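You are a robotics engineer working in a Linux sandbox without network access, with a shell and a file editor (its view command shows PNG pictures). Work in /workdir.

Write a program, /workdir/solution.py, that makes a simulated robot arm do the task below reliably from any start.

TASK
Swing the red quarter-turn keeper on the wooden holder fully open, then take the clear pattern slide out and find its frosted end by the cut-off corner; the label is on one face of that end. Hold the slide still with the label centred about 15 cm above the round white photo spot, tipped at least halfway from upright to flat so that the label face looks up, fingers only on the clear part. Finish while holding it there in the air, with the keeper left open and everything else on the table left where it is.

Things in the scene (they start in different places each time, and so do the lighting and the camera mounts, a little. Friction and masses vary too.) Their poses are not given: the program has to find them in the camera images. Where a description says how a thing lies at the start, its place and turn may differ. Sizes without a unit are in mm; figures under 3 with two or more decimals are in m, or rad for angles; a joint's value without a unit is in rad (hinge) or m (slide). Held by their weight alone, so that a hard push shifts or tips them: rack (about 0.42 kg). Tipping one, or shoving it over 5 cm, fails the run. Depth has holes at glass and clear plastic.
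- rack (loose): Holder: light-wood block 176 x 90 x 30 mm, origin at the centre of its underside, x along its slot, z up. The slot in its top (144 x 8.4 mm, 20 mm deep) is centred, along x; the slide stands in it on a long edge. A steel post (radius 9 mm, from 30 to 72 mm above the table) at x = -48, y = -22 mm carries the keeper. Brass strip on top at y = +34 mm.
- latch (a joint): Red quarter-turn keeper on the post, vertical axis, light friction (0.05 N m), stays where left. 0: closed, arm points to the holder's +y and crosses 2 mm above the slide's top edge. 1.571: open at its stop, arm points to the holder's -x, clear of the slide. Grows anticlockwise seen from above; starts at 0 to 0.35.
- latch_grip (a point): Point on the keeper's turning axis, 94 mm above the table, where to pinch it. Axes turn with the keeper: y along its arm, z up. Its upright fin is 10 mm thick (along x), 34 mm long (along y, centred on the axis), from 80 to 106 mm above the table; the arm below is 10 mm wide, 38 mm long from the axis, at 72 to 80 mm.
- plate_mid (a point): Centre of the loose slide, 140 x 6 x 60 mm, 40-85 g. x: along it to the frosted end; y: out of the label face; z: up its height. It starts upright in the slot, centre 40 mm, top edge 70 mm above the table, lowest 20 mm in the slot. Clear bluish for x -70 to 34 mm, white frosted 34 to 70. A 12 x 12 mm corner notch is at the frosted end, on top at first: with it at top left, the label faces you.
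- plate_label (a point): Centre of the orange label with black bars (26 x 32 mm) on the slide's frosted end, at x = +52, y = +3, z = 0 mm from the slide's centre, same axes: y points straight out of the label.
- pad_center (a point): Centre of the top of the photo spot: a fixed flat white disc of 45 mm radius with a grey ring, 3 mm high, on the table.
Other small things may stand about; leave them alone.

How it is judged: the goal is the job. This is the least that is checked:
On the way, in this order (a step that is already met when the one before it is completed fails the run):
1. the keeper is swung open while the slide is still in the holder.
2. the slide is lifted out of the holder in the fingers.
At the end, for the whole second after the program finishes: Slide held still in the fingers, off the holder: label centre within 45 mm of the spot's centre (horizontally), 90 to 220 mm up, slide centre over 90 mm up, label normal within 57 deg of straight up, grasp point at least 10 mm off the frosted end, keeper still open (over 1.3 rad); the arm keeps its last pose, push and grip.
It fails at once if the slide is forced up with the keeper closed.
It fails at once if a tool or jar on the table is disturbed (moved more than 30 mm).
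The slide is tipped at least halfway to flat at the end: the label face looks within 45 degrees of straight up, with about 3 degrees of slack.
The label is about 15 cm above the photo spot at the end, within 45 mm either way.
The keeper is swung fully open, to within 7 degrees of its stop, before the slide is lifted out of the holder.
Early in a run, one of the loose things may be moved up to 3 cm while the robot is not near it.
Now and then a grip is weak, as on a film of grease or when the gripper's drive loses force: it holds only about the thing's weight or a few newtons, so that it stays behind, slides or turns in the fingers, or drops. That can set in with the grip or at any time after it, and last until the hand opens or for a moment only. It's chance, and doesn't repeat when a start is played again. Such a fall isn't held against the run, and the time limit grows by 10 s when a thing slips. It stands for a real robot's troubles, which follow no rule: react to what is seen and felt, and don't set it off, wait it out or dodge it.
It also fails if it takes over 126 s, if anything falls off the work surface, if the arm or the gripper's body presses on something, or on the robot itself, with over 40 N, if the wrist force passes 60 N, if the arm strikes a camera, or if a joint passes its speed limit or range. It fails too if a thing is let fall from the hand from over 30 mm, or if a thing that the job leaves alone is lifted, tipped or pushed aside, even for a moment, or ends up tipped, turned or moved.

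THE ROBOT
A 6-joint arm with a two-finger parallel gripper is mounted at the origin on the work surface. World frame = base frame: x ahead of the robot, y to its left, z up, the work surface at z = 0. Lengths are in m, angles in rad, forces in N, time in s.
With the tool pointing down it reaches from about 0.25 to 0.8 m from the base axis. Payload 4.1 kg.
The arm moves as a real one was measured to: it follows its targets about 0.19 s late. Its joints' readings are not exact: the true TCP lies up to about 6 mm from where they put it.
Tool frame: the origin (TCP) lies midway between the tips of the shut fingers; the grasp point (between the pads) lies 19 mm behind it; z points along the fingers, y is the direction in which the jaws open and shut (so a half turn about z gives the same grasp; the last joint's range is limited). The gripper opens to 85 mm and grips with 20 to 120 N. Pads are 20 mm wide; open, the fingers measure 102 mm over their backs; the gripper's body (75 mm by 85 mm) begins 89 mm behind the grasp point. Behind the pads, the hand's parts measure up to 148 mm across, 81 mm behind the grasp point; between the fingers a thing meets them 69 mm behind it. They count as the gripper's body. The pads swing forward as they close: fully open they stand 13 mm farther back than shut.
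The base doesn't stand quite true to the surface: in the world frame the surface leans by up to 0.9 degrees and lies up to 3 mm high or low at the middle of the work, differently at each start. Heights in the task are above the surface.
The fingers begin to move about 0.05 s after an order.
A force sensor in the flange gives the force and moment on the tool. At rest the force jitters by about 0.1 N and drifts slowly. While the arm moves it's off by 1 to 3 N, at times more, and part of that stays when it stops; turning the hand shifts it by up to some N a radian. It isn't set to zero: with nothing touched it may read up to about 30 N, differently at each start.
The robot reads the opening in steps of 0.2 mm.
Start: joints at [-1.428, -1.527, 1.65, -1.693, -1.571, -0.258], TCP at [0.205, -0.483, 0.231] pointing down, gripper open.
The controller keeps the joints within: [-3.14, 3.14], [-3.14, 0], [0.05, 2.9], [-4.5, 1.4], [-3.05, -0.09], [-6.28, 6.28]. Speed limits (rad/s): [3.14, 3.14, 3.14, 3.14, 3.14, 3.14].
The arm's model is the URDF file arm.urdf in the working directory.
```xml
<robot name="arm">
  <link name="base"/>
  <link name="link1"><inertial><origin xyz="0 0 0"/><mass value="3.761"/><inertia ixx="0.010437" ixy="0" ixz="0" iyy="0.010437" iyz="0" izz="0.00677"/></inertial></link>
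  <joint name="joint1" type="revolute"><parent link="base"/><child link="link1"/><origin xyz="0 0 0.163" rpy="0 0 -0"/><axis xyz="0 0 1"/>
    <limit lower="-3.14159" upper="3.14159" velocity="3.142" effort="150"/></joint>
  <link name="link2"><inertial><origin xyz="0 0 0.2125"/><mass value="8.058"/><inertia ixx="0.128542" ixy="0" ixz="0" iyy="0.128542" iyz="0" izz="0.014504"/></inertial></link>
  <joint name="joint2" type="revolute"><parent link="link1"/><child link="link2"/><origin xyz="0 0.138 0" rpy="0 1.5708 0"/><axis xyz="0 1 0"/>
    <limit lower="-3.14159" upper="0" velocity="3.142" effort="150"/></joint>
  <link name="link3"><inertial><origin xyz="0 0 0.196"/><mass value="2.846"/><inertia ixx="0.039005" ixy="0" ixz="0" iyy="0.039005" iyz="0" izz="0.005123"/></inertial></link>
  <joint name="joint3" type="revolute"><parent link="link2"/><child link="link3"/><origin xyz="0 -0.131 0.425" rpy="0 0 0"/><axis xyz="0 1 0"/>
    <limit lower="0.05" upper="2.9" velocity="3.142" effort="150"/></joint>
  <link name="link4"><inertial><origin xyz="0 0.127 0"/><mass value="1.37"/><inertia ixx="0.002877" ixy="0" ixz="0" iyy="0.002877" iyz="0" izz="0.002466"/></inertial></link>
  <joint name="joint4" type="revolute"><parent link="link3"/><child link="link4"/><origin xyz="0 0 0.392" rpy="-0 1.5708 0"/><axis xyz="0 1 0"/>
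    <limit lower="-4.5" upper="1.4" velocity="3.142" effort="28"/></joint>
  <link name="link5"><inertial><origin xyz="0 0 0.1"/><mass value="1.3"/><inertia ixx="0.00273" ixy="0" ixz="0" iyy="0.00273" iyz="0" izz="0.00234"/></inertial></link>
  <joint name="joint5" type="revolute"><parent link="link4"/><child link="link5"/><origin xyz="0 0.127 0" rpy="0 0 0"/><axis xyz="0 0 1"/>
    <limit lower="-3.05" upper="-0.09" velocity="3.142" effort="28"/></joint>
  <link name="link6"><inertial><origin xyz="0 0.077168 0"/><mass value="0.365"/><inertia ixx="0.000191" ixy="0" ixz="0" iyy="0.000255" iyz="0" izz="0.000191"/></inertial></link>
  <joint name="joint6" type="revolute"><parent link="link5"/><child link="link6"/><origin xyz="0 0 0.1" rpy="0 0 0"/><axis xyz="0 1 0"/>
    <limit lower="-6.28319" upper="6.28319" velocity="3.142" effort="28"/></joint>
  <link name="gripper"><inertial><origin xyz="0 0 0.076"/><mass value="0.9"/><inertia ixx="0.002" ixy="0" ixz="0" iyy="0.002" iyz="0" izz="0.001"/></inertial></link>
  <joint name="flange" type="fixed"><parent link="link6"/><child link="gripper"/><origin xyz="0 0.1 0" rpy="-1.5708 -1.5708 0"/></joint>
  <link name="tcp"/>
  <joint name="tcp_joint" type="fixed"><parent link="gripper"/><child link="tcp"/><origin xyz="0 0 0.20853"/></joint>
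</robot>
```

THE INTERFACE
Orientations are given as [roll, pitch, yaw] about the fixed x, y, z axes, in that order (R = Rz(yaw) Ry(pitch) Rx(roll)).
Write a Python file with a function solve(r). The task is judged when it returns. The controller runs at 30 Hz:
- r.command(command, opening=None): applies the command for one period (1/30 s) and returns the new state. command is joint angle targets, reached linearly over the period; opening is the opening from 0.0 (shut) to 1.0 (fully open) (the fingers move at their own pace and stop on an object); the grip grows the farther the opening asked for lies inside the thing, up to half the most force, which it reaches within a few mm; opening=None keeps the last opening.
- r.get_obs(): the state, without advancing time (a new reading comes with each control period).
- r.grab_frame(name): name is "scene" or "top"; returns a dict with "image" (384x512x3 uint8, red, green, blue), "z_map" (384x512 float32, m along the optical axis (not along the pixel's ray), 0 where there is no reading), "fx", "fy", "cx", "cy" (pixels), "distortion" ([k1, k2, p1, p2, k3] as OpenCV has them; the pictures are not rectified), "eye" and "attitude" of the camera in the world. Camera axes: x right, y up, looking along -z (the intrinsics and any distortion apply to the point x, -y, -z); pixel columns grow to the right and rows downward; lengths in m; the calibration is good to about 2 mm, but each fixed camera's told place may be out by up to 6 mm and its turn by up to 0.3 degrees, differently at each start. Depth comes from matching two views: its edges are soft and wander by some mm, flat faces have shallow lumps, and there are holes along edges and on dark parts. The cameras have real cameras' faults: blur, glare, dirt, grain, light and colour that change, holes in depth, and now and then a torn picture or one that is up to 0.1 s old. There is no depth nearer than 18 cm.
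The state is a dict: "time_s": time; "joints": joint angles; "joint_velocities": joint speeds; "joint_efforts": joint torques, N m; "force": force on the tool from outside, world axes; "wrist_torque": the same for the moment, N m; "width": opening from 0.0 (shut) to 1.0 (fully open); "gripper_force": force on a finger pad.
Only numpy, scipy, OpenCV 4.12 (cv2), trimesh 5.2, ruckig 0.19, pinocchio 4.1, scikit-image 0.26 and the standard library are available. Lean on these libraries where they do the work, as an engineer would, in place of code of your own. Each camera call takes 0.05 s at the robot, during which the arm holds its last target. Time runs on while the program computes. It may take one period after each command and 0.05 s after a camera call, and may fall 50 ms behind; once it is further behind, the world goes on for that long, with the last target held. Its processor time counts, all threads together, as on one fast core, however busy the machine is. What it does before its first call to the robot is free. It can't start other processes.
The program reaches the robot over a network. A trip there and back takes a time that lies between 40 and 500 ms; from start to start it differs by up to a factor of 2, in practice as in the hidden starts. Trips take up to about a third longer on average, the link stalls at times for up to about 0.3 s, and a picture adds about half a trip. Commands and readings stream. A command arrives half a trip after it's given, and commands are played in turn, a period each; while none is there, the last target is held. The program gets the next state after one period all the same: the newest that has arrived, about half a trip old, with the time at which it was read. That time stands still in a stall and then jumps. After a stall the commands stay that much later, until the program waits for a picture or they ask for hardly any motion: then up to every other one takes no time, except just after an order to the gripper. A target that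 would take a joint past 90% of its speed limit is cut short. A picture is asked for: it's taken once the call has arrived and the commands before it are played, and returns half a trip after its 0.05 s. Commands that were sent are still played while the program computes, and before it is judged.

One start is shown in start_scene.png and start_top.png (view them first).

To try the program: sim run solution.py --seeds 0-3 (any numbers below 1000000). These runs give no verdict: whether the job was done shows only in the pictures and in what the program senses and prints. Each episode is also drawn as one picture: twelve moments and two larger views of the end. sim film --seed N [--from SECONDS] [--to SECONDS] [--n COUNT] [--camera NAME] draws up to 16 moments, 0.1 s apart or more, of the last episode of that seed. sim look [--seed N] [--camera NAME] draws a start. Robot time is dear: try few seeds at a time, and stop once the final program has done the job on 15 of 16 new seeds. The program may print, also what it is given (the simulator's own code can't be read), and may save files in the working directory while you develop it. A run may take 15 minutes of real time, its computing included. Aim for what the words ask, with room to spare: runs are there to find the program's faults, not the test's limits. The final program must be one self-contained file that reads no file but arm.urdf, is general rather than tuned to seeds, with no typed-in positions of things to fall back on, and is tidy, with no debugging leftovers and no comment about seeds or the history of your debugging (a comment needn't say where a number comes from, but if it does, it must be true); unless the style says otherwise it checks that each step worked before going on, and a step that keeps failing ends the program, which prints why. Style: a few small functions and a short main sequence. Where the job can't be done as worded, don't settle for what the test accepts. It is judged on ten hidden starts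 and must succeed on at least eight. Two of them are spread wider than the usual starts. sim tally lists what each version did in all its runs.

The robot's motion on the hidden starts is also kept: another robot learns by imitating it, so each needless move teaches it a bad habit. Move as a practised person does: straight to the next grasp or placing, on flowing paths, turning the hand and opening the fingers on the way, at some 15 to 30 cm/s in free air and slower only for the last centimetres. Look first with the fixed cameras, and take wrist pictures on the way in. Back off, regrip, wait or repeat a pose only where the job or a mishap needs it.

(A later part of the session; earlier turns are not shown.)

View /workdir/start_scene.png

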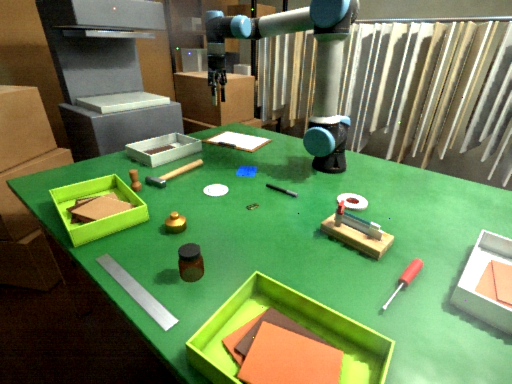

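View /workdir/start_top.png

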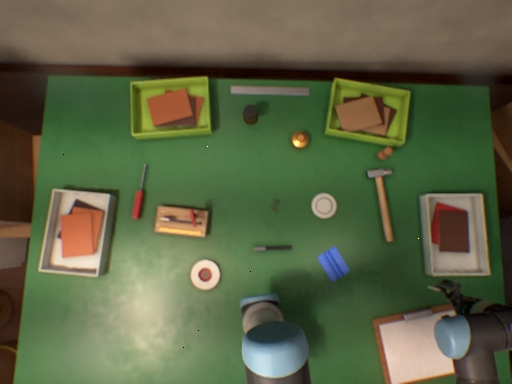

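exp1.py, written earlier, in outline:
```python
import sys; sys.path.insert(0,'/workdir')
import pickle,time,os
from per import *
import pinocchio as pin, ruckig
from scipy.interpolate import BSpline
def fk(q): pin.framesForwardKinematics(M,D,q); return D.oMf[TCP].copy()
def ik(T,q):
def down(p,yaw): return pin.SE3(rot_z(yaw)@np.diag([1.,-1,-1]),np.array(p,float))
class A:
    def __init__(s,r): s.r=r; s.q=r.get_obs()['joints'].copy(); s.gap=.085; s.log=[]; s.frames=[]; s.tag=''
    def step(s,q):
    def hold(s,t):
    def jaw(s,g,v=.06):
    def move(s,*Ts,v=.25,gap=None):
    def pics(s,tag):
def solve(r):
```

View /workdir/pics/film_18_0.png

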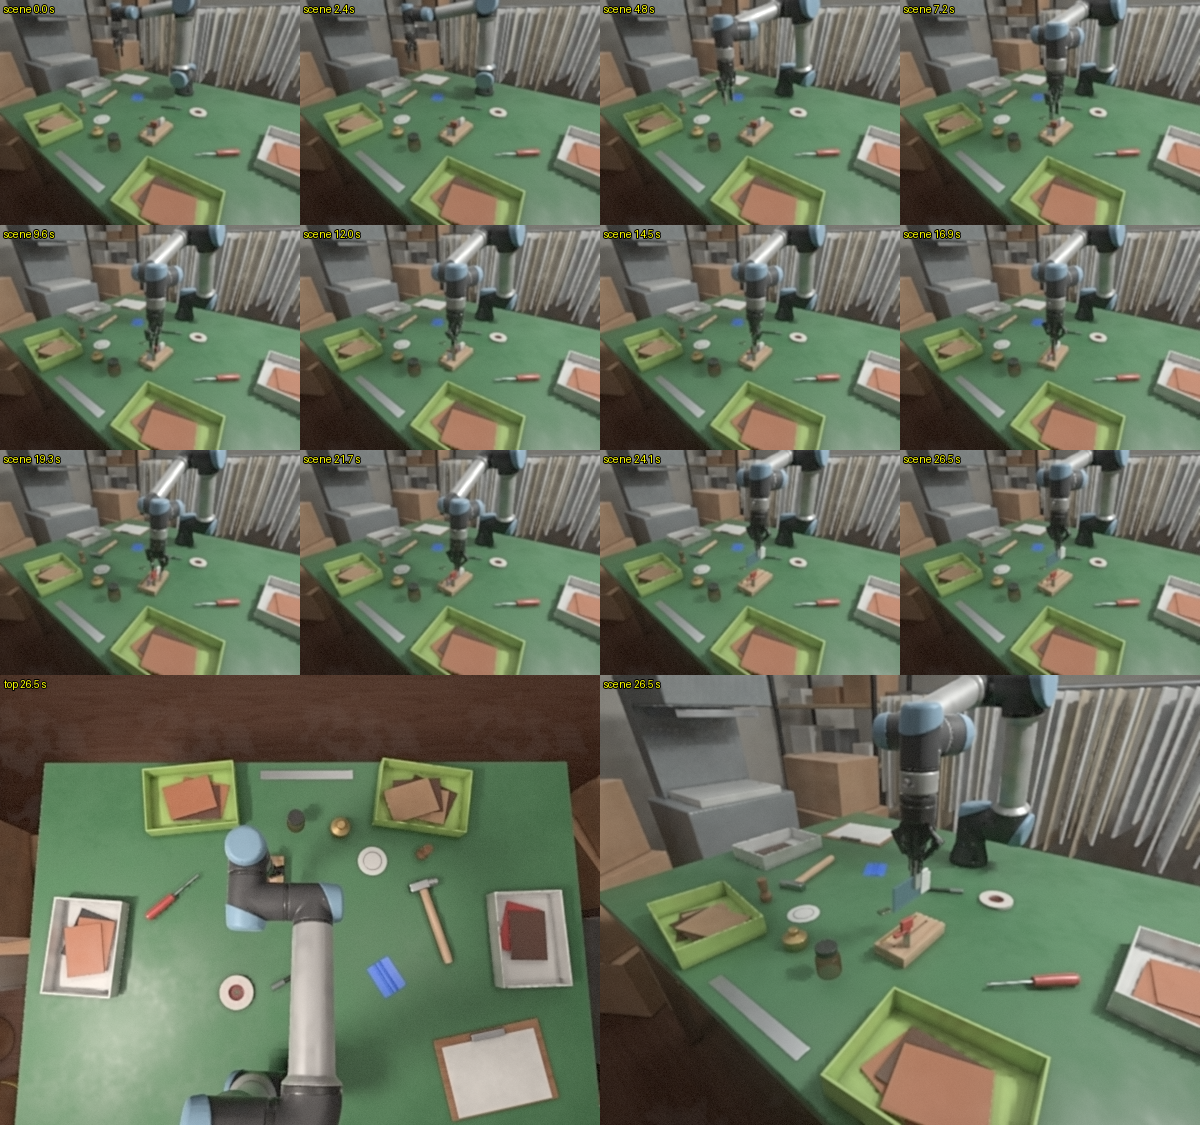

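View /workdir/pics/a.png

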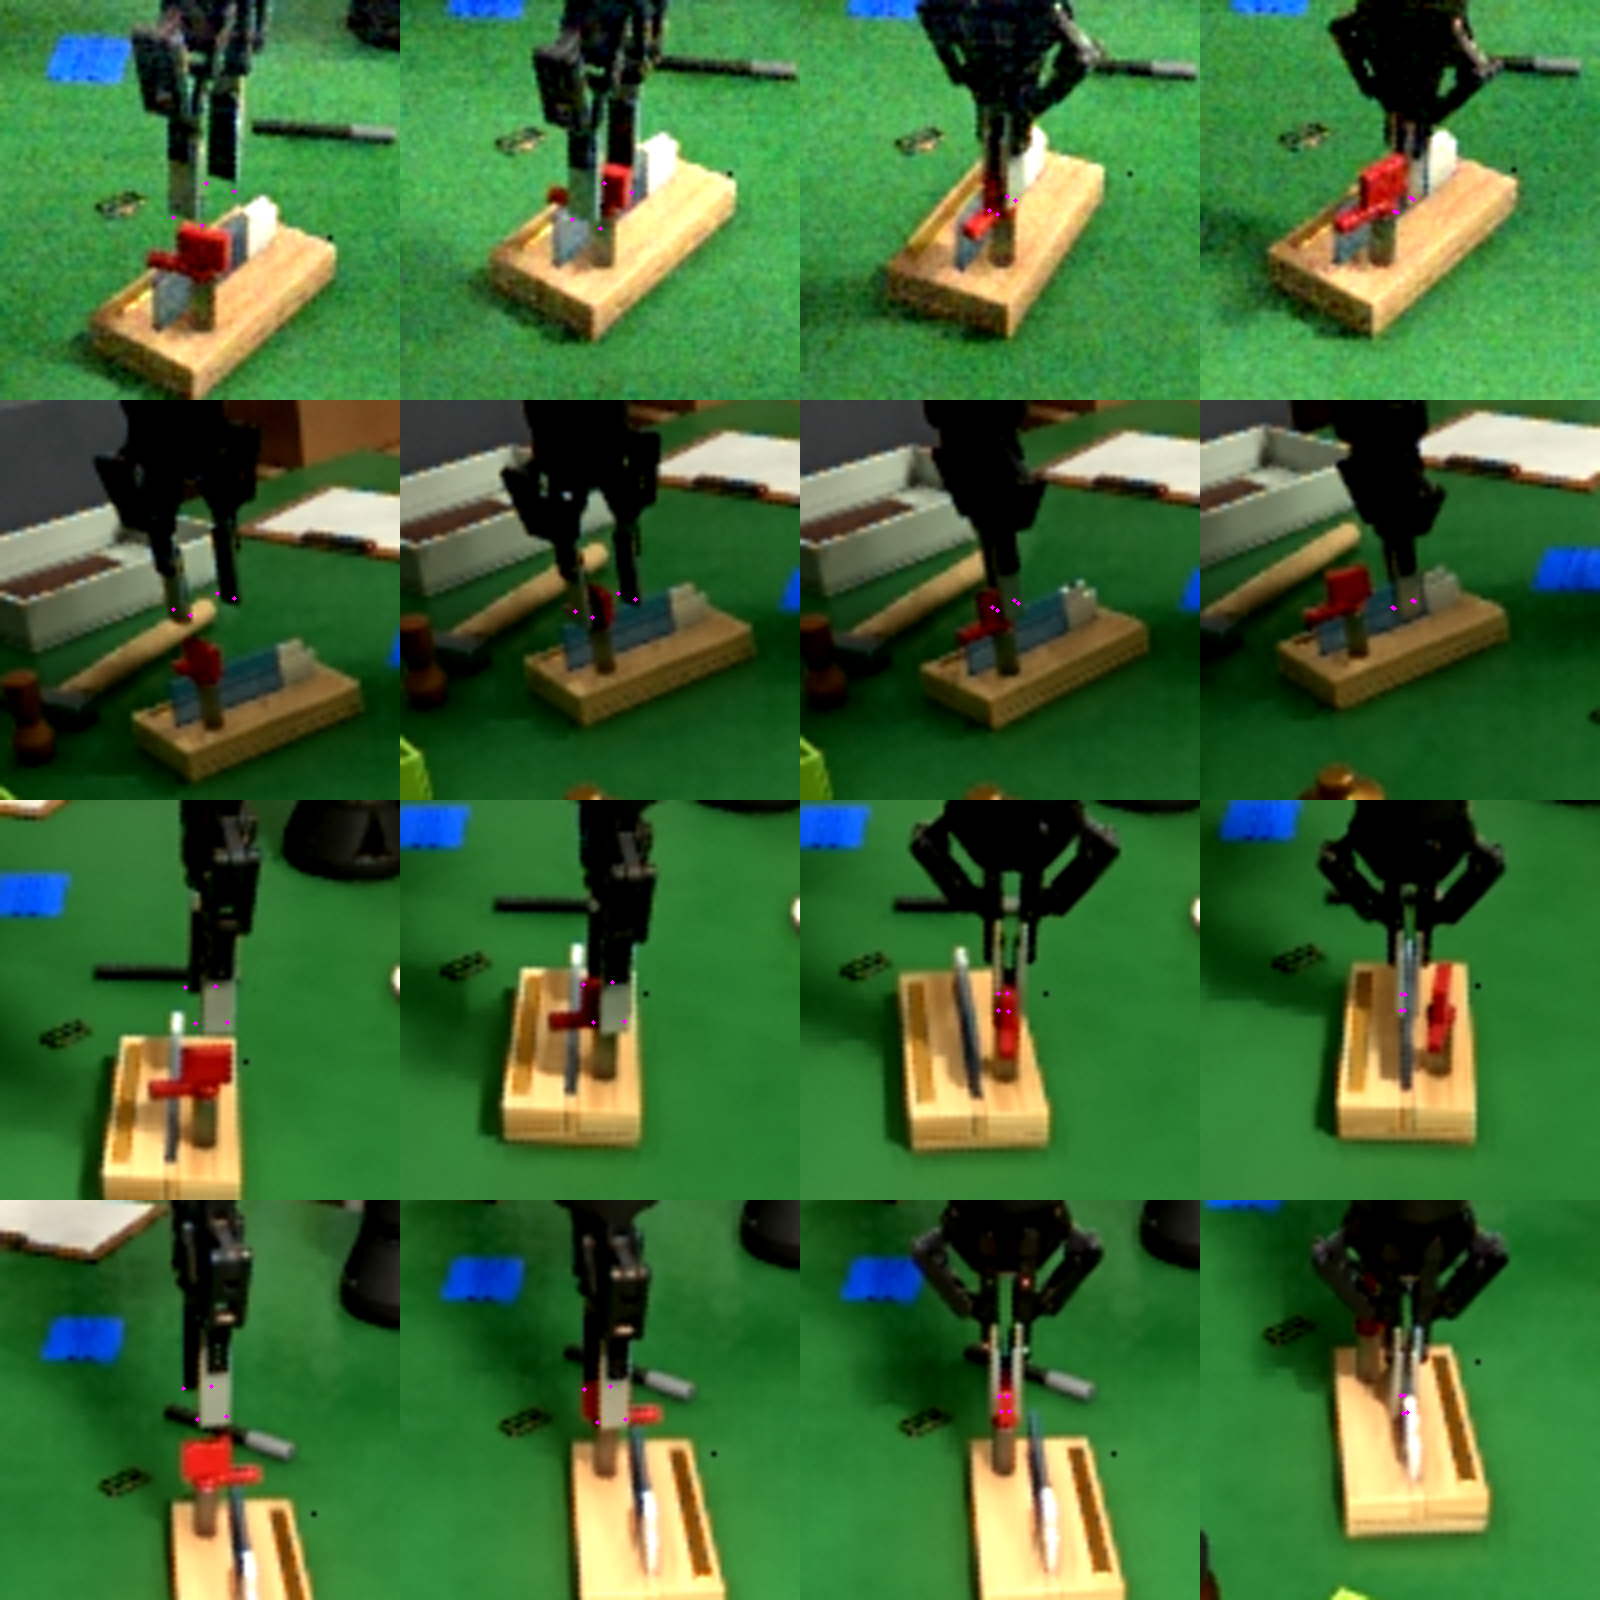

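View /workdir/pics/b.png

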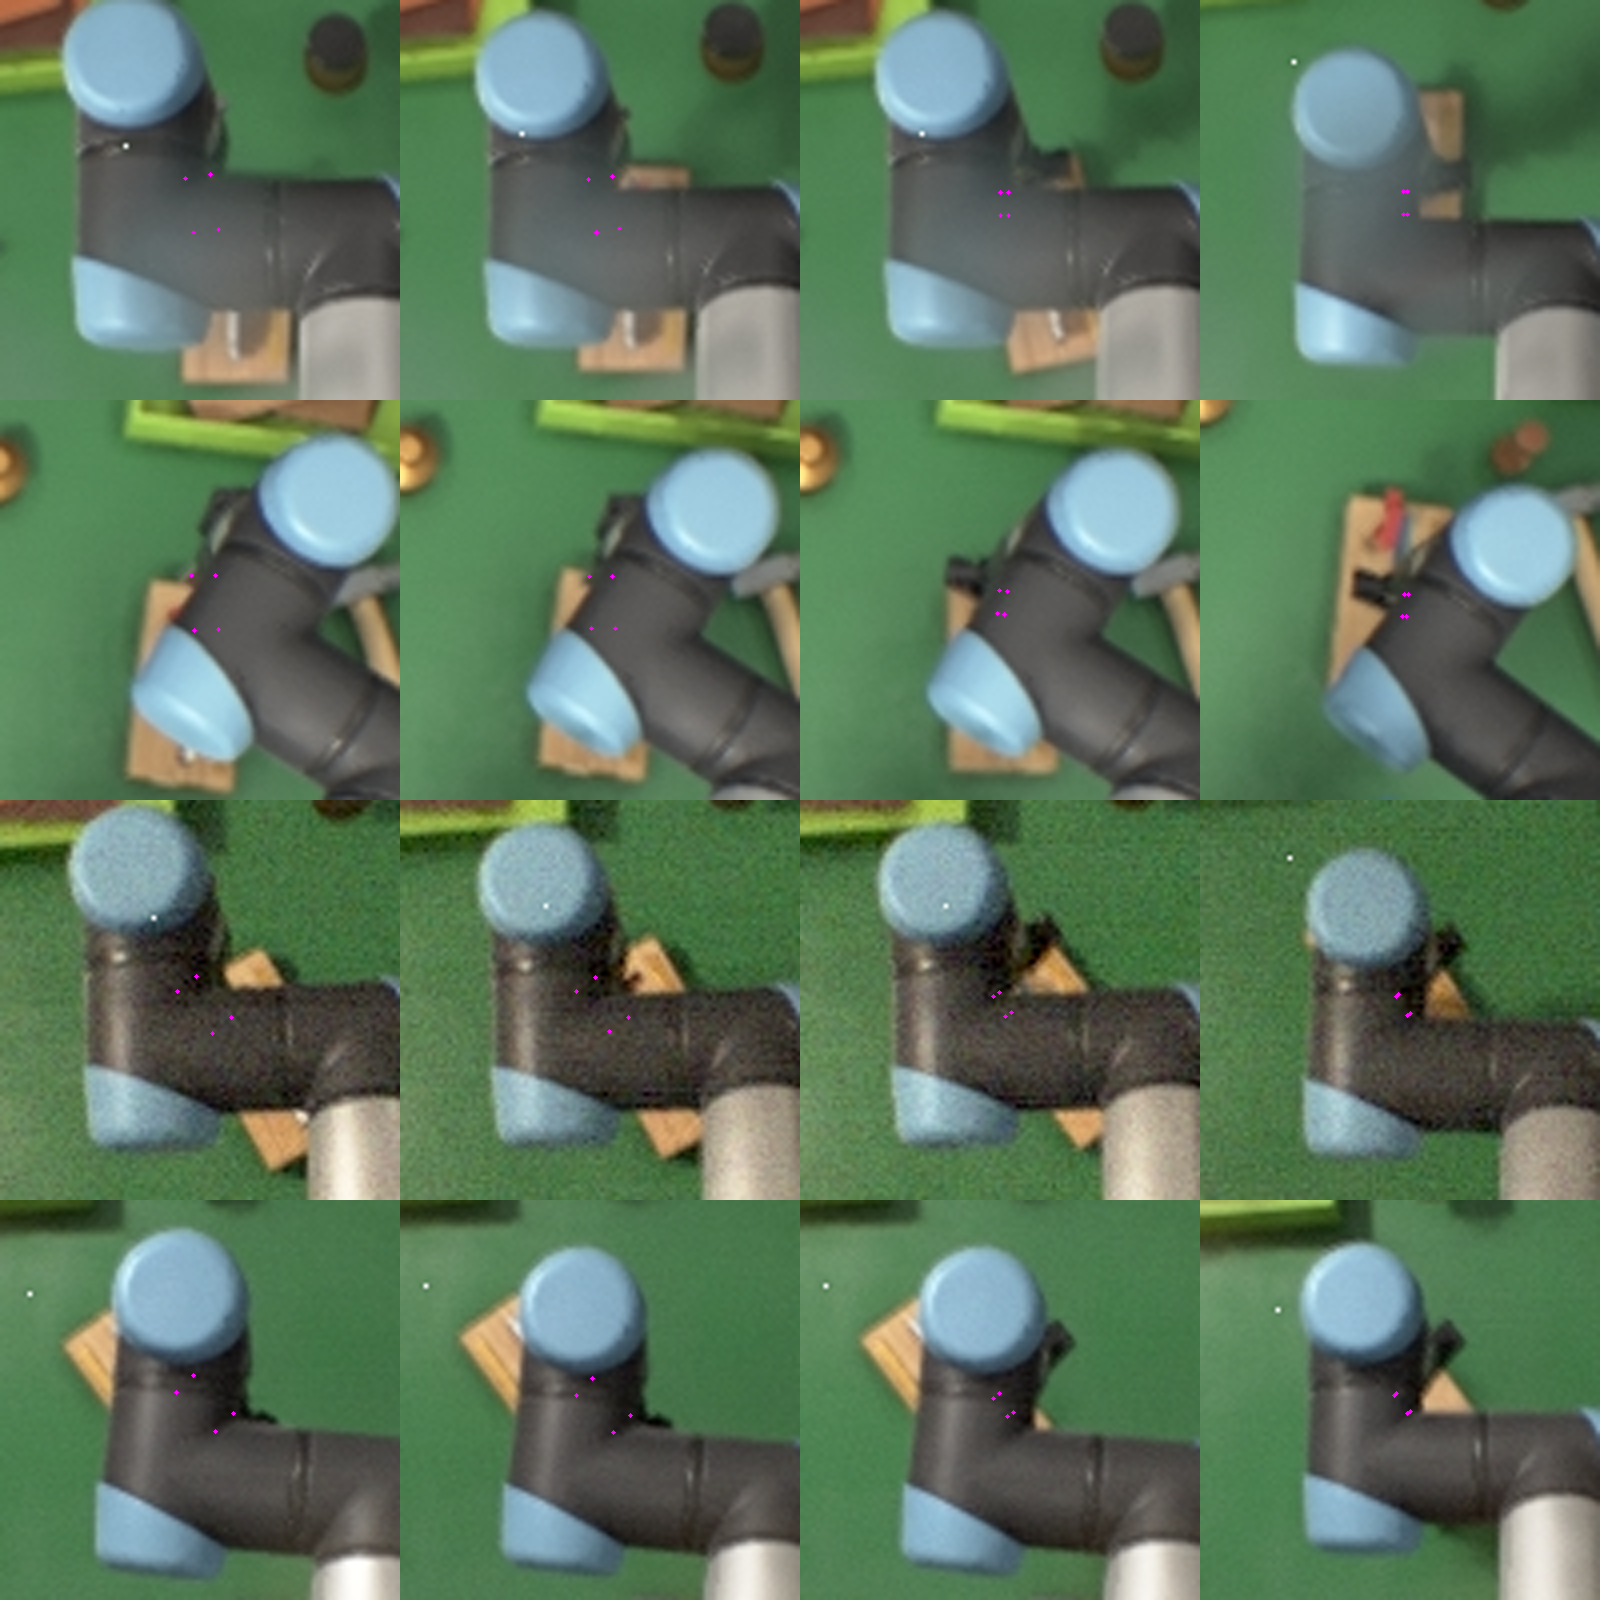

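```bash
cd /workdir; cat > v5.py <<'E'
from exp1 import *
np.set_printoptions(precision=2,suppress=True,linewidth=200)
for s in sys.argv[1:]:
    d=pickle.load(open(f'data/e{s}.pkl','rb')); L=[l for l in d['log'] if l[0] in('pinch','turn')]
    f0=L[0][3]['force']; t0=L[0][3]['wrist_torque']; print('seed',s)
    for tag,q,g,o in L[::3]:
        R=fk(o['joints']).rotation
        print(tag,'%.2f cmd %.1f w %.1f gf %.1f q6 %.2f %.2f'%(o['time_s'],g*1e3,o['width']*85,o['gripper_force'],q[5],o['joints'][5]),R.T@(o['force']-f0),R.T@(o['wrist_torque']-t0))
E
python v5.py 0 1 3
```

```text
seed 0
pinch 9.97 cmd 43.7 w 45.0 gf 0.0 q6 1.44 1.44 [0. 0. 0.] [0. 0. 0.]
pinch 10.09 cmd 39.7 w 45.0 gf 0.0 q6 1.44 1.44 [ 0.05  0.08 -0.22] [-0.01 -0.    0.02]
pinch 10.19 cmd 35.7 w 45.0 gf 0.0 q6 1.44 1.44 [-0.21 -0.52 -0.2 ] [ 0.01  0.01 -0.02]
pinch 10.29 cmd 31.8 w 45.0 gf 0.0 q6 1.44 1.44 [ 0.33 -0.09  0.07] [-0.    0.02 -0.01]
pinch 10.38 cmd 27.8 w 43.3 gf 0.0 q6 1.44 1.44 [ 0.03 -0.3  -0.21] [-0.    0.01 -0.01]
pinch 10.46 cmd 23.8 w 40.1 gf 0.0 q6 1.44 1.44 [ 0.16 -0.05 -0.26] [-0.01  0.    0.01]
pinch 10.55 cmd 19.9 w 36.6 gf 0.0 q6 1.44 1.44 [-0.19 -0.34  0.02] [-0.02  0.   -0.02]
pinch 10.66 cmd 15.9 w 33.7 gf 0.0 q6 1.44 1.44 [ 0.25 -0.44  0.02] [-0.01  0.01 -0.  ]
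pinch 10.73 cmd 11.9 w 30.7 gf 0.0 q6 1.44 1.44 [0.02 0.03 0.51] [-0. -0. -0.]
pinch 10.82 cmd 8.0 w 27.3 gf 0.0 q6 1.44 1.44 [-0.12 -0.04  0.14] [-0.  0. -0.]
pinch 10.97 cmd 4.0 w 21.4 gf 0.1 q6 1.44 1.44 [-0.15 -0.3  -0.36] [ 0.08 -0.    0.01]
pinch 11.10 cmd 4.0 w 16.2 gf 0.6 q6 1.44 1.44 [ 0.45 -1.07 -1.1 ] [ 0.31 -0.   -0.  ]
pinch 11.18 cmd 4.0 w 13.5 gf 0.7 q6 1.44 1.44 [ 0.17  0.58 -0.16] [ 0.01 -0.   -0.01]
pinch 11.28 cmd 4.0 w 9.8 gf 11.9 q6 1.44 1.44 [-0.44  0.8  -1.35] [ 0.08 -0.08 -0.07]
pinch 11.39 cmd 4.0 w 6.4 gf 59.5 q6 1.44 1.44 [-0.04  1.67 -5.01] [-0.27 -0.   -0.05]
pinch 11.49 cmd 4.0 w 6.4 gf 59.3 q6 1.44 1.44 [-0.19  1.64 -4.26] [-0.23  0.01 -0.05]
pinch 11.57 cmd 4.0 w 6.4 gf 59.3 q6 1.44 1.44 [-0.11  1.6  -4.08] [-0.22 -0.02 -0.05]
pinch 11.68 cmd 4.0 w 6.4 gf 59.3 q6 1.44 1.44 [ 0.26  1.71 -3.93] [-0.22 -0.01 -0.04]
pinch 11.79 cmd 4.0 w 6.4 gf 59.3 q6 1.44 1.44 [-0.2   1.11 -3.32] [-0.23 -0.01 -0.06]
pinch 11.89 cmd 4.0 w 6.4 gf 59.3 q6 1.44 1.44 [ 0.12  0.93 -3.79] [-0.23 -0.02 -0.06]
turn 13.18 cmd 4.0 w 6.4 gf 59.3 q6 1.44 1.44 [-0.38  1.44 -3.88] [-0.22 -0.03 -0.05]
turn 13.28 cmd 4.0 w 6.4 gf 59.3 q6 1.42 1.44 [ 0.02  1.55 -4.14] [-0.22 -0.01 -0.05]
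turn 13.40 cmd 4.0 w 6.4 gf 59.3 q6 1.37 1.44 [-0.24  1.57 -4.01] [-0.21 -0.01 -0.04]
turn 13.50 cmd 4.0 w 6.4 gf 59.3 q6 1.28 1.44 [-0.15  1.33 -3.93] [-0.21 -0.02 -0.05]
turn 13.60 cmd 4.0 w 6.4 gf 59.2 q6 1.16 1.44 [-0.04  1.6  -4.03] [-0.22 -0.01 -0.  ]
turn 13.72 cmd 4.0 w 6.4 gf 59.0 q6 1.03 1.43 [-0.3   1.33 -3.67] [-0.2  -0.02  0.06]
turn 13.82 cmd 4.0 w 6.4 gf 59.0 q6 0.89 1.39 [-0.01  1.21 -3.89] [-0.13 -0.    0.07]
turn 13.90 cmd 4.0 w 6.4 gf 59.0 q6 0.75 1.35 [-1.21  1.97 -4.27] [-0.1  -0.04  0.03]
turn 13.97 cmd 4.0 w 6.4 gf 58.9 q6 0.61 1.31 [-1.46  2.57 -5.25] [-0.04 -0.01  0.06]
turn 14.09 cmd 4.0 w 6.4 gf 58.9 q6 0.47 1.21 [-1.79  2.12 -3.87] [0.1  0.04 0.07]
turn 14.19 cmd 4.0 w 6.4 gf 58.8 q6 0.33 1.10 [-1.58  1.73 -3.14] [0.25 0.12 0.08]
turn 14.29 cmd 4.0 w 6.4 gf 58.9 q6 0.20 0.97 [-3.31  1.86 -3.34] [0.11 0.06 0.08]
turn 14.41 cmd 4.0 w 6.4 gf 58.9 q6 0.11 0.81 [-3.16  3.18 -3.51] [-0.07  0.11  0.08]
turn 14.50 cmd 4.0 w 6.4 gf 59.0 q6 0.05 0.68 [-5.45  3.12 -4.12] [-0.14  0.15  0.08]
turn 14.61 cmd 4.0 w 6.4 gf 58.9 q6 0.02 0.53 [-5.28  4.53 -3.6 ] [-0.23  0.22  0.09]
turn 14.71 cmd 4.0 w 6.4 gf 59.0 q6 0.02 0.39 [-7.28  4.65 -3.23] [-0.32  0.22  0.07]
turn 14.80 cmd 4.0 w 6.4 gf 59.0 q6 0.02 0.27 [-7.47  4.85 -3.4 ] [-0.39  0.33  0.09]
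turn 14.88 cmd 4.0 w 6.4 gf 58.9 q6 0.02 0.19 [-7.75  5.3  -1.97] [-0.46  0.43  0.11]
turn 14.98 cmd 4.0 w 6.4 gf 58.9 q6 0.02 0.11 [-9.09  4.   -2.03] [-0.47  0.45  0.09]
turn 15.11 cmd 4.0 w 6.4 gf 58.9 q6 0.02 0.05 [-9.08  3.9  -2.86] [-0.46  0.39  0.09]
turn 15.20 cmd 4.0 w 6.4 gf 58.9 q6 0.02 0.03 [-9.47  4.6  -2.95] [-0.45  0.39  0.08]
turn 15.29 cmd 4.0 w 6.4 gf 58.9 q6 0.02 0.02 [-9.28  3.85 -2.76] [-0.45  0.39  0.08]
turn 15.39 cmd 4.0 w 6.4 gf 58.9 q6 0.02 0.02 [-9.29  4.43 -2.63] [-0.47  0.4   0.09]
turn 15.42 cmd 4.0 w 6.4 gf 58.9 q6 0.02 0.02 [-9.87  4.47 -2.64] [-0.46  0.4   0.09]
turn 15.50 cmd 4.0 w 6.4 gf 58.9 q6 0.02 0.02 [-9.06  4.63 -2.45] [-0.47  0.39  0.09]
seed 1
pinch 10.35 cmd 43.7 w 45.0 gf 0.0 q6 0.97 0.97 [0. 0. 0.] [0. 0. 0.]
pinch 10.45 cmd 39.7 w 45.0 gf 0.0 q6 0.97 0.97 [-0.49 -0.45  0.09] [ 0.   -0.    0.02]
pinch 10.55 cmd 35.7 w 45.0 gf 0.0 q6 0.97 0.97 [-0.27 -0.69  0.05] [-0.   -0.    0.01]
pinch 10.71 cmd 31.8 w 45.0 gf 0.0 q6 0.97 0.97 [-0.28 -0.58  0.24] [ 0.   -0.    0.01]
pinch 10.82 cmd 27.8 w 45.0 gf 0.0 q6 0.97 0.97 [-0.28 -0.44  0.21] [ 0.01 -0.01  0.01]
pinch 10.92 cmd 23.8 w 45.0 gf 0.0 q6 0.97 0.97 [-0.14 -0.39  0.42] [-0.    0.01  0.01]
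pinch 11.02 cmd 19.9 w 42.5 gf 0.0 q6 0.97 0.97 [-0.25 -0.38  0.05] [-0.01 -0.   -0.01]
pinch 11.13 cmd 15.9 w 38.4 gf 0.0 q6 0.97 0.97 [-0.25 -0.35 -0.31] [ 0. -0.  0.]
pinch 11.23 cmd 11.9 w 34.7 gf 0.0 q6 0.97 0.97 [ 0.09 -0.34  0.1 ] [0.   0.02 0.01]
pinch 11.33 cmd 8.0 w 30.7 gf 0.0 q6 0.97 0.97 [-0.16 -0.35  0.18] [0.   0.01 0.02]
pinch 11.43 cmd 4.0 w 27.3 gf 0.0 q6 0.97 0.97 [-0.36 -0.1   0.17] [ 0.01 -0.    0.01]
pinch 11.51 cmd 4.0 w 24.3 gf 0.0 q6 0.97 0.97 [-0.04 -0.58  0.23] [ 0.   -0.01  0.  ]
pinch 11.59 cmd 4.0 w 21.4 gf 0.0 q6 0.97 0.97 [ 0.13 -0.62  0.11] [ 0.04 -0.    0.01]
pinch 11.69 cmd 4.0 w 17.5 gf 0.1 q6 0.97 0.97 [-0.08 -0.28  0.28] [-0.04 -0.05  0.01]
pinch 11.82 cmd 4.0 w 12.0 gf 1.0 q6 0.97 0.97 [-0.02 -0.44 -0.87] [-0.01 -0.13  0.02]
pinch 11.93 cmd 4.0 w 8.6 gf 24.7 q6 0.97 0.97 [-0.82  0.5  -3.  ] [-0.37 -0.3   0.06]
pinch 11.98 cmd 4.0 w 6.6 gf 56.3 q6 0.97 0.97 [-0.73  0.77 -4.13] [-0.53 -0.34  0.07]
pinch 12.08 cmd 4.0 w 6.4 gf 59.7 q6 0.97 0.97 [-0.64  0.63 -4.4 ] [-0.47 -0.38  0.06]
pinch 12.18 cmd 4.0 w 6.4 gf 59.7 q6 0.97 0.97 [-0.86  0.77 -4.34] [-0.48 -0.39  0.07]
pinch 12.28 cmd 4.0 w 6.4 gf 59.7 q6 0.97 0.97 [-0.76  0.66 -4.34] [-0.47 -0.39  0.07]
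turn 14.23 cmd 4.0 w 6.4 gf 59.7 q6 0.96 0.97 [-0.97  0.59 -4.44] [-0.48 -0.37  0.06]
turn 14.35 cmd 4.0 w 6.4 gf 59.7 q6 0.94 0.97 [-0.84  0.63 -4.58] [-0.48 -0.38  0.07]
turn 14.45 cmd 4.0 w 6.4 gf 59.7 q6 0.89 0.97 [-0.84  1.22 -4.74] [-0.47 -0.38  0.08]
turn 14.55 cmd 4.0 w 6.4 gf 59.7 q6 0.81 0.97 [-0.95  0.8  -4.47] [-0.47 -0.38  0.06]
turn 14.62 cmd 4.0 w 6.4 gf 59.7 q6 0.69 0.97 [-0.93  0.76 -4.32] [-0.48 -0.39  0.07]
turn 14.72 cmd 4.0 w 6.4 gf 59.7 q6 0.55 0.97 [-0.99  0.86 -4.44] [-0.49 -0.37  0.06]
turn 14.88 cmd 4.0 w 6.4 gf 59.7 q6 0.41 0.97 [-1.02  0.63 -4.45] [-0.48 -0.38  0.08]
turn 14.97 cmd 4.0 w 6.4 gf 59.8 q6 0.27 0.96 [-0.96  1.   -5.08] [-0.59 -0.4   0.08]
turn 15.04 cmd 4.0 w 6.4 gf 59.8 q6 0.13 0.95 [-0.66  1.04 -4.65] [-0.59 -0.31  0.08]
turn 15.14 cmd 4.0 w 6.4 gf 59.8 q6 -0.01 0.92 [ 0.14  0.92 -5.04] [-0.6  -0.17  0.09]
turn 15.24 cmd 4.0 w 6.4 gf 59.8 q6 -0.15 0.86 [-0.96 -0.05 -3.64] [-0.55 -0.17  0.08]
turn 15.38 cmd 4.0 w 6.4 gf 59.7 q6 -0.27 0.73 [ 0.57 -1.   -4.21] [-0.53 -0.17  0.1 ]
turn 15.47 cmd 4.0 w 6.4 gf 59.7 q6 -0.36 0.61 [ 0.14 -0.86 -4.75] [-0.52 -0.19  0.09]
turn 15.53 cmd 4.0 w 6.4 gf 59.7 q6 -0.42 0.56 [-1.02 -1.25 -3.91] [-0.54 -0.22  0.1 ]
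turn 15.67 cmd 4.0 w 6.4 gf 59.6 q6 -0.45 0.43 [-0.81 -1.84 -4.01] [-0.48 -0.24  0.11]
turn 15.74 cmd 4.0 w 6.4 gf 59.6 q6 -0.45 0.34 [-1.34 -2.91 -3.44] [-0.46 -0.26  0.13]
turn 15.82 cmd 4.0 w 6.4 gf 59.6 q6 -0.45 0.22 [-0.36 -3.35 -3.35] [-0.45 -0.29  0.12]
turn 15.93 cmd 4.0 w 6.4 gf 59.6 q6 -0.45 0.09 [ 0.19 -4.32 -4.09] [-0.41 -0.3   0.12]
turn 16.07 cmd 4.0 w 6.4 gf 59.6 q6 -0.45 -0.11 [ 1.14 -3.9  -3.01] [-0.38 -0.3   0.14]
turn 16.17 cmd 4.0 w 6.4 gf 59.6 q6 -0.45 -0.23 [ 1.35 -5.85 -4.18] [-0.34 -0.31  0.13]
turn 16.21 cmd 4.0 w 6.4 gf 59.6 q6 -0.45 -0.27 [ 1.8  -4.81 -3.52] [-0.35 -0.32  0.13]
turn 16.27 cmd 4.0 w 6.4 gf 59.6 q6 -0.45 -0.33 [ 2.47 -6.26 -3.39] [-0.33 -0.3   0.14]
turn 16.38 cmd 4.0 w 6.4 gf 59.6 q6 -0.45 -0.39 [ 2.94 -4.5  -4.08] [-0.34 -0.31  0.14]
turn 16.54 cmd 4.0 w 6.4 gf 59.6 q6 -0.45 -0.44 [ 2.63 -5.31 -3.82] [-0.33 -0.3   0.12]
turn 16.64 cmd 4.0 w 6.4 gf 59.6 q6 -0.45 -0.45 [ 3.39 -5.63 -3.74] [-0.34 -0.3   0.12]
seed 3
pinch 9.70 cmd 43.7 w 45.0 gf 0.0 q6 0.68 0.68 [0. 0. 0.] [0. 0. 0.]
pinch 9.80 cmd 39.7 w 45.0 gf 0.0 q6 0.68 0.68 [ 0.54 -0.39  0.01] [ 0.01 -0.01 -0.01]
pinch 9.81 cmd 35.7 w 45.0 gf 0.0 q6 0.68 0.68 [ 0.42 -0.17  0.08] [-0.    0.01 -0.  ]
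pinch 9.91 cmd 31.8 w 45.0 gf 0.0 q6 0.68 0.68 [ 0.37 -0.45 -0.38] [-0. -0. -0.]
pinch 10.11 cmd 27.8 w 42.5 gf 0.0 q6 0.68 0.68 [ 0.3  -0.66  0.33] [ 0.    0.01 -0.01]
pinch 10.17 cmd 23.8 w 40.1 gf 0.0 q6 0.68 0.68 [ 0.7  -0.73  0.01] [ 0.01 -0.01 -0.  ]
pinch 10.28 cmd 19.9 w 37.1 gf 0.0 q6 0.68 0.68 [ 0.19 -0.37 -0.4 ] [ 0.01 -0.    0.01]
pinch 10.38 cmd 15.9 w 33.2 gf 0.0 q6 0.68 0.68 [ 0.33 -0.23 -0.22] [0.01 0.   0.  ]
pinch 10.48 cmd 11.9 w 29.3 gf 0.0 q6 0.68 0.68 [ 0.29 -0.24 -0.02] [ 0.   -0.01 -0.01]
pinch 10.57 cmd 8.0 w 25.3 gf 0.0 q6 0.68 0.68 [ 0.16 -0.58  0.07] [-0.01  0.01  0.01]
pinch 10.68 cmd 4.0 w 21.4 gf 0.0 q6 0.68 0.68 [ 0.37 -0.5  -0.15] [ 0.01 -0.   -0.02]
pinch 10.81 cmd 4.0 w 16.2 gf 0.0 q6 0.68 0.68 [ 0.25 -0.41 -0.25] [ 0.01  0.01 -0.01]
pinch 10.91 cmd 4.0 w 12.3 gf 0.2 q6 0.68 0.68 [ 0.57 -1.17 -0.17] [ 0.15 -0.02 -0.  ]
pinch 11.00 cmd 4.0 w 9.6 gf 10.1 q6 0.68 0.68 [ 0.37 -0.96 -0.96] [ 0.22 -0.11  0.04]
pinch 11.08 cmd 4.0 w 6.6 gf 50.9 q6 0.68 0.68 [-0.51 -0.16 -4.41] [ 0.   -0.36  0.03]
pinch 11.18 cmd 4.0 w 6.1 gf 60.8 q6 0.68 0.68 [-0.18  0.15 -3.58] [ 0.06 -0.21  0.02]
pinch 11.28 cmd 4.0 w 6.1 gf 60.8 q6 0.68 0.68 [-0.19  0.03 -3.81] [ 0.07 -0.23  0.01]
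pinch 11.37 cmd 4.0 w 6.1 gf 60.8 q6 0.68 0.68 [-0.36 -0.2  -4.01] [ 0.08 -0.21  0.03]
pinch 11.50 cmd 4.0 w 6.1 gf 60.8 q6 0.68 0.68 [-0.36 -0.14 -3.55] [ 0.09 -0.22  0.02]
pinch 11.59 cmd 4.0 w 6.1 gf 60.8 q6 0.68 0.68 [-0.16  0.14 -3.51] [ 0.07 -0.23  0.  ]
turn 12.96 cmd 4.0 w 6.1 gf 60.8 q6 0.67 0.68 [-0.21 -0.06 -3.76] [ 0.09 -0.23  0.01]
turn 13.06 cmd 4.0 w 6.1 gf 60.8 q6 0.65 0.68 [-0.19  0.08 -3.27] [ 0.08 -0.24  0.02]
turn 13.12 cmd 4.0 w 6.1 gf 60.8 q6 0.60 0.68 [-0.27  0.29 -3.62] [ 0.09 -0.21  0.03]
turn 13.22 cmd 4.0 w 6.1 gf 60.8 q6 0.52 0.68 [-0.26 -0.13 -3.81] [ 0.07 -0.23  0.  ]
turn 13.27 cmd 4.0 w 6.1 gf 60.8 q6 0.40 0.68 [-0.22 -0.21 -3.38] [ 0.08 -0.22  0.  ]
turn 13.37 cmd 4.0 w 6.1 gf 60.8 q6 0.26 0.68 [-0.49 -0.09 -3.46] [ 0.1  -0.23  0.03]
turn 13.54 cmd 4.0 w 6.1 gf 60.8 q6 0.12 0.67 [-0.63 -0.18 -3.2 ] [ 0.09 -0.23  0.04]
turn 13.64 cmd 4.0 w 6.1 gf 60.8 q6 -0.02 0.64 [ 0.16 -1.23 -3.87] [ 0.16 -0.19  0.04]
turn 13.68 cmd 4.0 w 6.1 gf 60.8 q6 -0.16 0.62 [-0.12 -0.58 -3.97] [ 0.19 -0.14  0.06]
turn 13.78 cmd 4.0 w 6.1 gf 60.8 q6 -0.30 0.55 [-0.2   0.12 -4.5 ] [ 0.28 -0.07  0.05]
turn 13.92 cmd 4.0 w 6.1 gf 60.8 q6 -0.44 0.42 [ 0.31 -1.96 -2.69] [0.47 0.11 0.06]
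turn 14.07 cmd 4.0 w 6.1 gf 60.7 q6 -0.56 0.21 [-1.19 -1.59 -2.83] [0.36 0.35 0.07]
turn 14.18 cmd 4.0 w 6.1 gf 60.7 q6 -0.65 0.09 [ 0.88 -1.02 -2.58] [0.24 0.39 0.08]
turn 14.28 cmd 4.0 w 6.1 gf 60.7 q6 -0.71 -0.04 [ 0.88 -0.78 -2.16] [0.13 0.39 0.08]
turn 14.38 cmd 4.0 w 6.1 gf 60.7 q6 -0.74 -0.16 [ 0.33 -0.47 -3.04] [0.   0.41 0.09]
turn 14.48 cmd 4.0 w 6.1 gf 60.7 q6 -0.74 -0.30 [-0.04 -1.24 -1.75] [-0.07  0.38  0.08]
turn 14.58 cmd 4.0 w 6.1 gf 60.6 q6 -0.74 -0.43 [-0.53 -0.14 -2.9 ] [-0.15  0.38  0.09]
turn 14.68 cmd 4.0 w 6.1 gf 60.6 q6 -0.74 -0.55 [-0.42 -0.6  -2.43] [-0.21  0.39  0.08]
turn 14.73 cmd 4.0 w 6.1 gf 60.6 q6 -0.74 -0.59 [-0.41 -0.92 -3.24] [-0.23  0.41  0.09]
turn 14.83 cmd 4.0 w 6.1 gf 60.6 q6 -0.74 -0.67 [-1.19 -0.01 -2.81] [-0.29  0.44  0.08]
turn 14.93 cmd 4.0 w 6.1 gf 60.6 q6 -0.74 -0.71 [-0.66 -0.38 -2.77] [-0.31  0.43  0.09]
turn 14.93 cmd 4.0 w 6.1 gf 60.6 q6 -0.74 -0.71 [-0.66 -0.38 -2.77] [-0.31  0.43  0.09]
turn 15.18 cmd 4.0 w 6.1 gf 60.6 q6 -0.74 -0.74 [-0.58  0.07 -2.55] [-0.34  0.44  0.09]
turn 15.28 cmd 4.0 w 6.1 gf 60.6 q6 -0.74 -0.74 [-0.7  -0.23 -2.66] [-0.33  0.44  0.09]
turn 15.37 cmd 4.0 w 6.1 gf 60.6 q6 -0.74 -0.74 [-0.66  0.14 -3.  ] [-0.34  0.44  0.09]
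```

```bash
cd /workdir; cat > v6.py <<'E'
from exp1 import *
np.set_printoptions(precision=1,suppress=True,linewidth=200)
def cap(v,T,H):
    c=T.act(np.array([0,0,-H])); pl=v.plane; v.plane=np.zeros(3)
    a=np.linspace(0,2*np.pi,48,endpoint=False); ring=np.c_[np.cos(a),np.sin(a),0*a]; st=np.arange(.024,.056,.0005)
    blue=v.rgb[...,2]-v.rgb[...,0]; bg=v.rgb[...,2]
    for it in range(2):
        uv=v.project(c+st[:,None,None]*ring).reshape(len(st),48,2)
        b=sample(bg,uv); k=(b[:-8]-b[8:]).argmax(0)+4; e=c[:2]+st[k,None]*ring[:,:2]
        s=least_squares(lambda p:np.linalg.norm(e-p[:2],axis=1)-p[2],np.r_[c[:2],.038],loss='cauchy',f_scale=.001); c[:2]=s.x[:2]
    u=v.project(c)[0].astype(int); z=np.nanmedian(v.xyz[u[1]-5:u[1]+6,u[0]-5:u[0]+6,2])
    v.plane=pl
    return c[:2],s.x[2],z-T.translation[2],np.median(abs(s.fun))
for s in sys.argv[1:]:
    d=pickle.load(open(f'data/e{s}.pkl','rb')); F={t:(q,o,[View(f) for f in fs]) for t,q,o,fs in d['frames']}
    T,S=F['start'][2]; pt=refine(T,coarse(T)[1])[0]; p=refine(S,pt)[0]; P={'start':p}
    for t in('hover','low','pinched','turned'):
        F[t][2][1].plane=S.plane; p=P[t]=refine(F[t][2][1],p)[0]
    post={t:place(p,POST)[:2] for t,p in P.items()}
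    R=rot_z(1.42)[:2,:2]; h=np.linalg.solve(np.eye(2)-R,post['turned']-R@post['pinched'])
    true=h-post['low']; j=fk(F['low'][0]).rotation[:2,1]
    print(s,'hand-post',true*1e3,'check jaw',(h-post['pinched'])@j*1e3,'fk-toppost',(fk(F['low'][0]).translation[:2]-place(pt,POST)[:2])*1e3)
    for t in('hover','low'):
        c,r,z,res=cap(F[t][2][0],fk(F[t][0]),.355); print('   ',t,'cap-toppost',(c-place(pt,POST)[:2])*1e3,'err',(c-place(pt,POST)[:2]-true)*1e3,np.array([r,z,res])*1e3)
E
python v6.py 0 1 2 3
```

```text
0 hand-post [-1.4 -0.2] check jaw -0.9435121922442485 fk-toppost [-5.4 -1.3]
    hover cap-toppost [-3.4  2. ] err [-2.   2.2] [ 34.4 362.5   1.2]
    low cap-toppost [-4.5  1.5] err [-3.1  1.8] [ 34.9 362.5   1.2]
1 hand-post [-5.3  6.6] check jaw -0.5510501917778718 fk-toppost [ 2.6 -1.6]
    hover cap-toppost [-5.3 10.4] err [0.  3.9] [ 37.  361.1   0.6]
    low cap-toppost [-5.7 11.3] err [-0.4  4.8] [ 37.2 360.7   0.6]
2 hand-post [0.9 0.3] check jaw 0.6516057138197618 fk-toppost [-4.2  0.8]
    hover cap-toppost [2.  4.5] err [1.1 4.1] [ 33.7 368.9   0.8]
    low cap-toppost [1.6 4.8] err [0.8 4.4] [ 33.4 368.2   0.4]
3 hand-post [-1.5 -3. ] check jaw 0.6093723158917694 fk-toppost [-1.3  1.6]
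    hover cap-toppost [2.1 1. ] err [3.5 4. ] [ 33.6 364.    0.7]
    low cap-toppost [1.2 1. ] err [2.6 4. ] [ 33.7 364.    0.6]
```

```bash
cd /workdir; cat > exp2.py <<'E'
import sys; sys.path.insert(0,'/workdir')
from exp1 import *
def solve(r):
    np.set_printoptions(precision=1,suppress=True,linewidth=200); U=np.array([1e3,1e3,57.3])
    a=A(r); T,S=a.pics('start'); p0=coarse(T)[1]; pt=refine(T,p0)[0]; ps=refine(S,pt)[0]
    pose=np.r_[(pt[:2]+ps[:2])/2,pt[2]]; off=pose-ps; pl=(T.plane+S.plane)/2; pl[2]-=pl@[.5,0,1]*.7
    def at(P,pose): p=place(pose,P); p[2]+=pl@[p[0],p[1],1]; return p
    def see(p): v=View(r.grab_frame('scene')); v.plane=S.plane; return refine(v,p)[0]
    y0=np.arctan2(*fk(a.q).rotation[1::-1,0]); yaw=pose[2]+.17+np.pi/2; yaw=y0+(yaw-y0+np.pi/2)%np.pi-np.pi/2
    k=yaw-pose[2]
    a.move(down(at(POST+[0,0,.135],pose),yaw),gap=.03)
    p=ps
    for g,press,dur in[(.004,0,1),(.009,0,1),(.0115,0,1),(.009,.002,1),(.004,0,.4),(.008,.001,1)]:
        pose=p+off; yaw=pose[2]+k; P=at(POST+[0,0,.085],pose)
        a.move(down(P,yaw),v=.12); o0=a.hold(.9)
        a.jaw(g,.04); a.hold(.3)
        if press: P=P-[0,0,press]; a.move(down(P,yaw))
        o=a.hold(.9); p1=see(p)
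        n=int(45/dur); q0=a.q.copy()
        for u in np.linspace(0,1,n): a.step(q0-[0,0,0,0,0,1.35*(3*u*u-2*u**3)])
        o2=a.hold(.9); p2=see(p1)
        for u in np.linspace(0,1,40): a.step(q0-[0,0,0,0,0,1.35*(1-3*u*u+2*u**3)])
        a.jaw(.03,.1); o3=a.hold(.4); p3=see(p2)
        print(g,press,dur,'w %.1f %.1f gf %.1f %.1f Fz %.1f'%(o['width']*85,o2['width']*85,o['gripper_force'],o2['gripper_force'],(o['force']-o0['force'])[2]),'pinch',(p1-p)*U,'turn',(p2-p1)*U,'post',(place(p2,POST)-place(p1,POST))[:2]*1e3,'back',(p3-p2)*U); p=p3
E
sim run exp2.py --seeds 0-2
```

```text
seed 0: ran (66.62 s, 0.14 s of it while the program computed)
  peaks (forces smoothed over 0.04 s; joint_speed as a share of its limit): {'wrist_N': 22.67, 'joint_speed': 0.48}
  printed:
    0.004 0 1 w 6.4 6.4 gf 59.2 58.8 Fz 4.1 pinch [-1.2 -0.4 -0.1] turn [ 6.  -9.6 11.2] post [ 1.  -0.6] back [11.9 -1.3  0.5]
    0.009 0 1 w 9.3 9.3 gf 14.8 12.8 Fz 2.1 pinch [3.2 4.8 0.6] turn [-11.4  -3.3  -4.3] post [-9.2 -6.6] back [ 4.6 12.  -5.9]
    0.0115 0 1 w 11.8 11.6 gf 7.8 2.8 Fz 3.3 pinch [-0.9 -0.5  0.2] turn [-0.2 -0.4  0.7] post [-0.5  0.1] back [ 3.9  1.2 -1. ]
    0.009 0.002 1 w 9.3 9.3 gf 16.8 15.9 Fz 22.6 pinch [-0.1 -0.  -0.1] turn [-0.4 -0.  -0.1] post [-0.4 -0.1] back [ 7.7  3.7 -2.5]
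    0.004 0 0.4 w 6.4 6.4 gf 59.5 59.2 Fz 6.2 pinch [-1.2  0.9 -1.6] turn [ 0.8 -3.7  3.5] post [-0.4 -0.7] back [-12.3   5.9  -6.3]
    0.008 0.001 1 w 8.6 8.6 gf 26.3 25.4 Fz 13.3 pinch [-16.3   1.2  -1.3] turn [15.9  1.  -1.7] post [16.3 -0.5] back [ 7.5  2.5 -2.6]
seed 1: ran (71.41 s, 0.11 s of it while the program computed)
  peaks (forces smoothed over 0.04 s; joint_speed as a share of its limit): {'wrist_N': 22.54, 'joint_speed': 0.48}
  printed:
    0.004 0 1 w 6.4 6.4 gf 59.6 59.4 Fz 5.8 pinch [-4.  -1.1  0.8] turn [7.9 0.2 4.4] post [6.6 4. ] back [-7.9 -0.8 -4.1]
    0.009 0 1 w 9.3 9.3 gf 12.5 12.4 Fz 1.8 pinch [-4.  -0.7  0.5] turn [8.7 0.5 5.2] post [7.1 5. ] back [-8.6 -0.3 -5.5]
    0.0115 0 1 w 11.6 11.6 gf 0.9 2.1 Fz 1.0 pinch [-2.9 -0.3  0.5] turn [ 7.1 -0.9  5.6] post [5.3 4. ] back [-6.1  0.9 -5.8]
    0.009 0.002 1 w 9.3 9.3 gf 16.3 15.7 Fz 21.1 pinch [-3.1  0.5 -0.2] turn [6.3 1.3 2. ] post [5.8 3.1] back [-0.1 -0.2 -2.4]
    0.004 0 0.4 w 6.4 6.4 gf 59.3 59.1 Fz 4.1 pinch [-3.4 -0.8  0.3] turn [7.1 1.4 4. ] post [5.9 4.9] back [-6.6 -1.  -4.4]
    0.008 0.001 1 w 8.6 8.6 gf 25.8 25.8 Fz 11.1 pinch [-3.8  0.4 -0.1] turn [7.3 0.4 3.2] post [6.4 3.2] back [-0.9 -0.5 -2.6]
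seed 2: ran (70.53 s, 0.18 s of it while the program computed)
  peaks (forces smoothed over 0.04 s; joint_speed as a share of its limit): {'wrist_N': 21.53, 'joint_speed': 0.48}
  printed:
    0.004 0 1 w 6.1 6.1 gf 60.9 60.8 Fz 2.7 pinch [ 0.2  0.7 -0.1] turn [ 4.3 -3.6  6.6] post [-0.9 -0.5] back [ 9.8 -4.6 -0.3]
    0.009 0 1 w 9.3 9.3 gf 13.6 11.5 Fz 0.6 pinch [ -9.5   6.5 -10.8] turn [-2.6 -9.   6. ] post [-7.1 -5.8] back [-11.   20.8 -16.6]
    0.0115 0 1 w 11.6 11.6 gf 5.3 2.0 Fz 0.2 pinch [-0.4  0.1 -0.3] turn [ 0.2 -0.   0.7] post [-0.2  0.4] back [-0.3  0.1 -0.7]
    0.009 0.002 1 w 9.3 9.3 gf 13.8 13.1 Fz 19.0 pinch [-0.5 -0.2 -0.8] turn [1.2 0.3 0. ] post [1.2 0.4] back [-0.  -0.1 -0. ]
    0.004 0 0.4 w 6.1 6.1 gf 60.6 60.6 Fz 2.4 pinch [-0.6 -0.1 -0.2] turn [-0.4 -0.3  0.1] post [-0.4 -0.2] back [-0.6  2.  -2.2]
    0.008 0.001 1 w 8.6 8.6 gf 24.8 24.3 Fz 11.7 pinch [-0.4  0.  -0.4] turn [ 1.1 -0.2  0.7] post [0.7 0.3] back [-0.7  0.2 -0.6]
seed 0 drawn, picture: /workdir/pics/film_21_0.png
seed 1 drawn, picture: /workdir/pics/film_21_1.png
seed 2 drawn, picture: /workdir/pics/film_21_2.png
3 run
```

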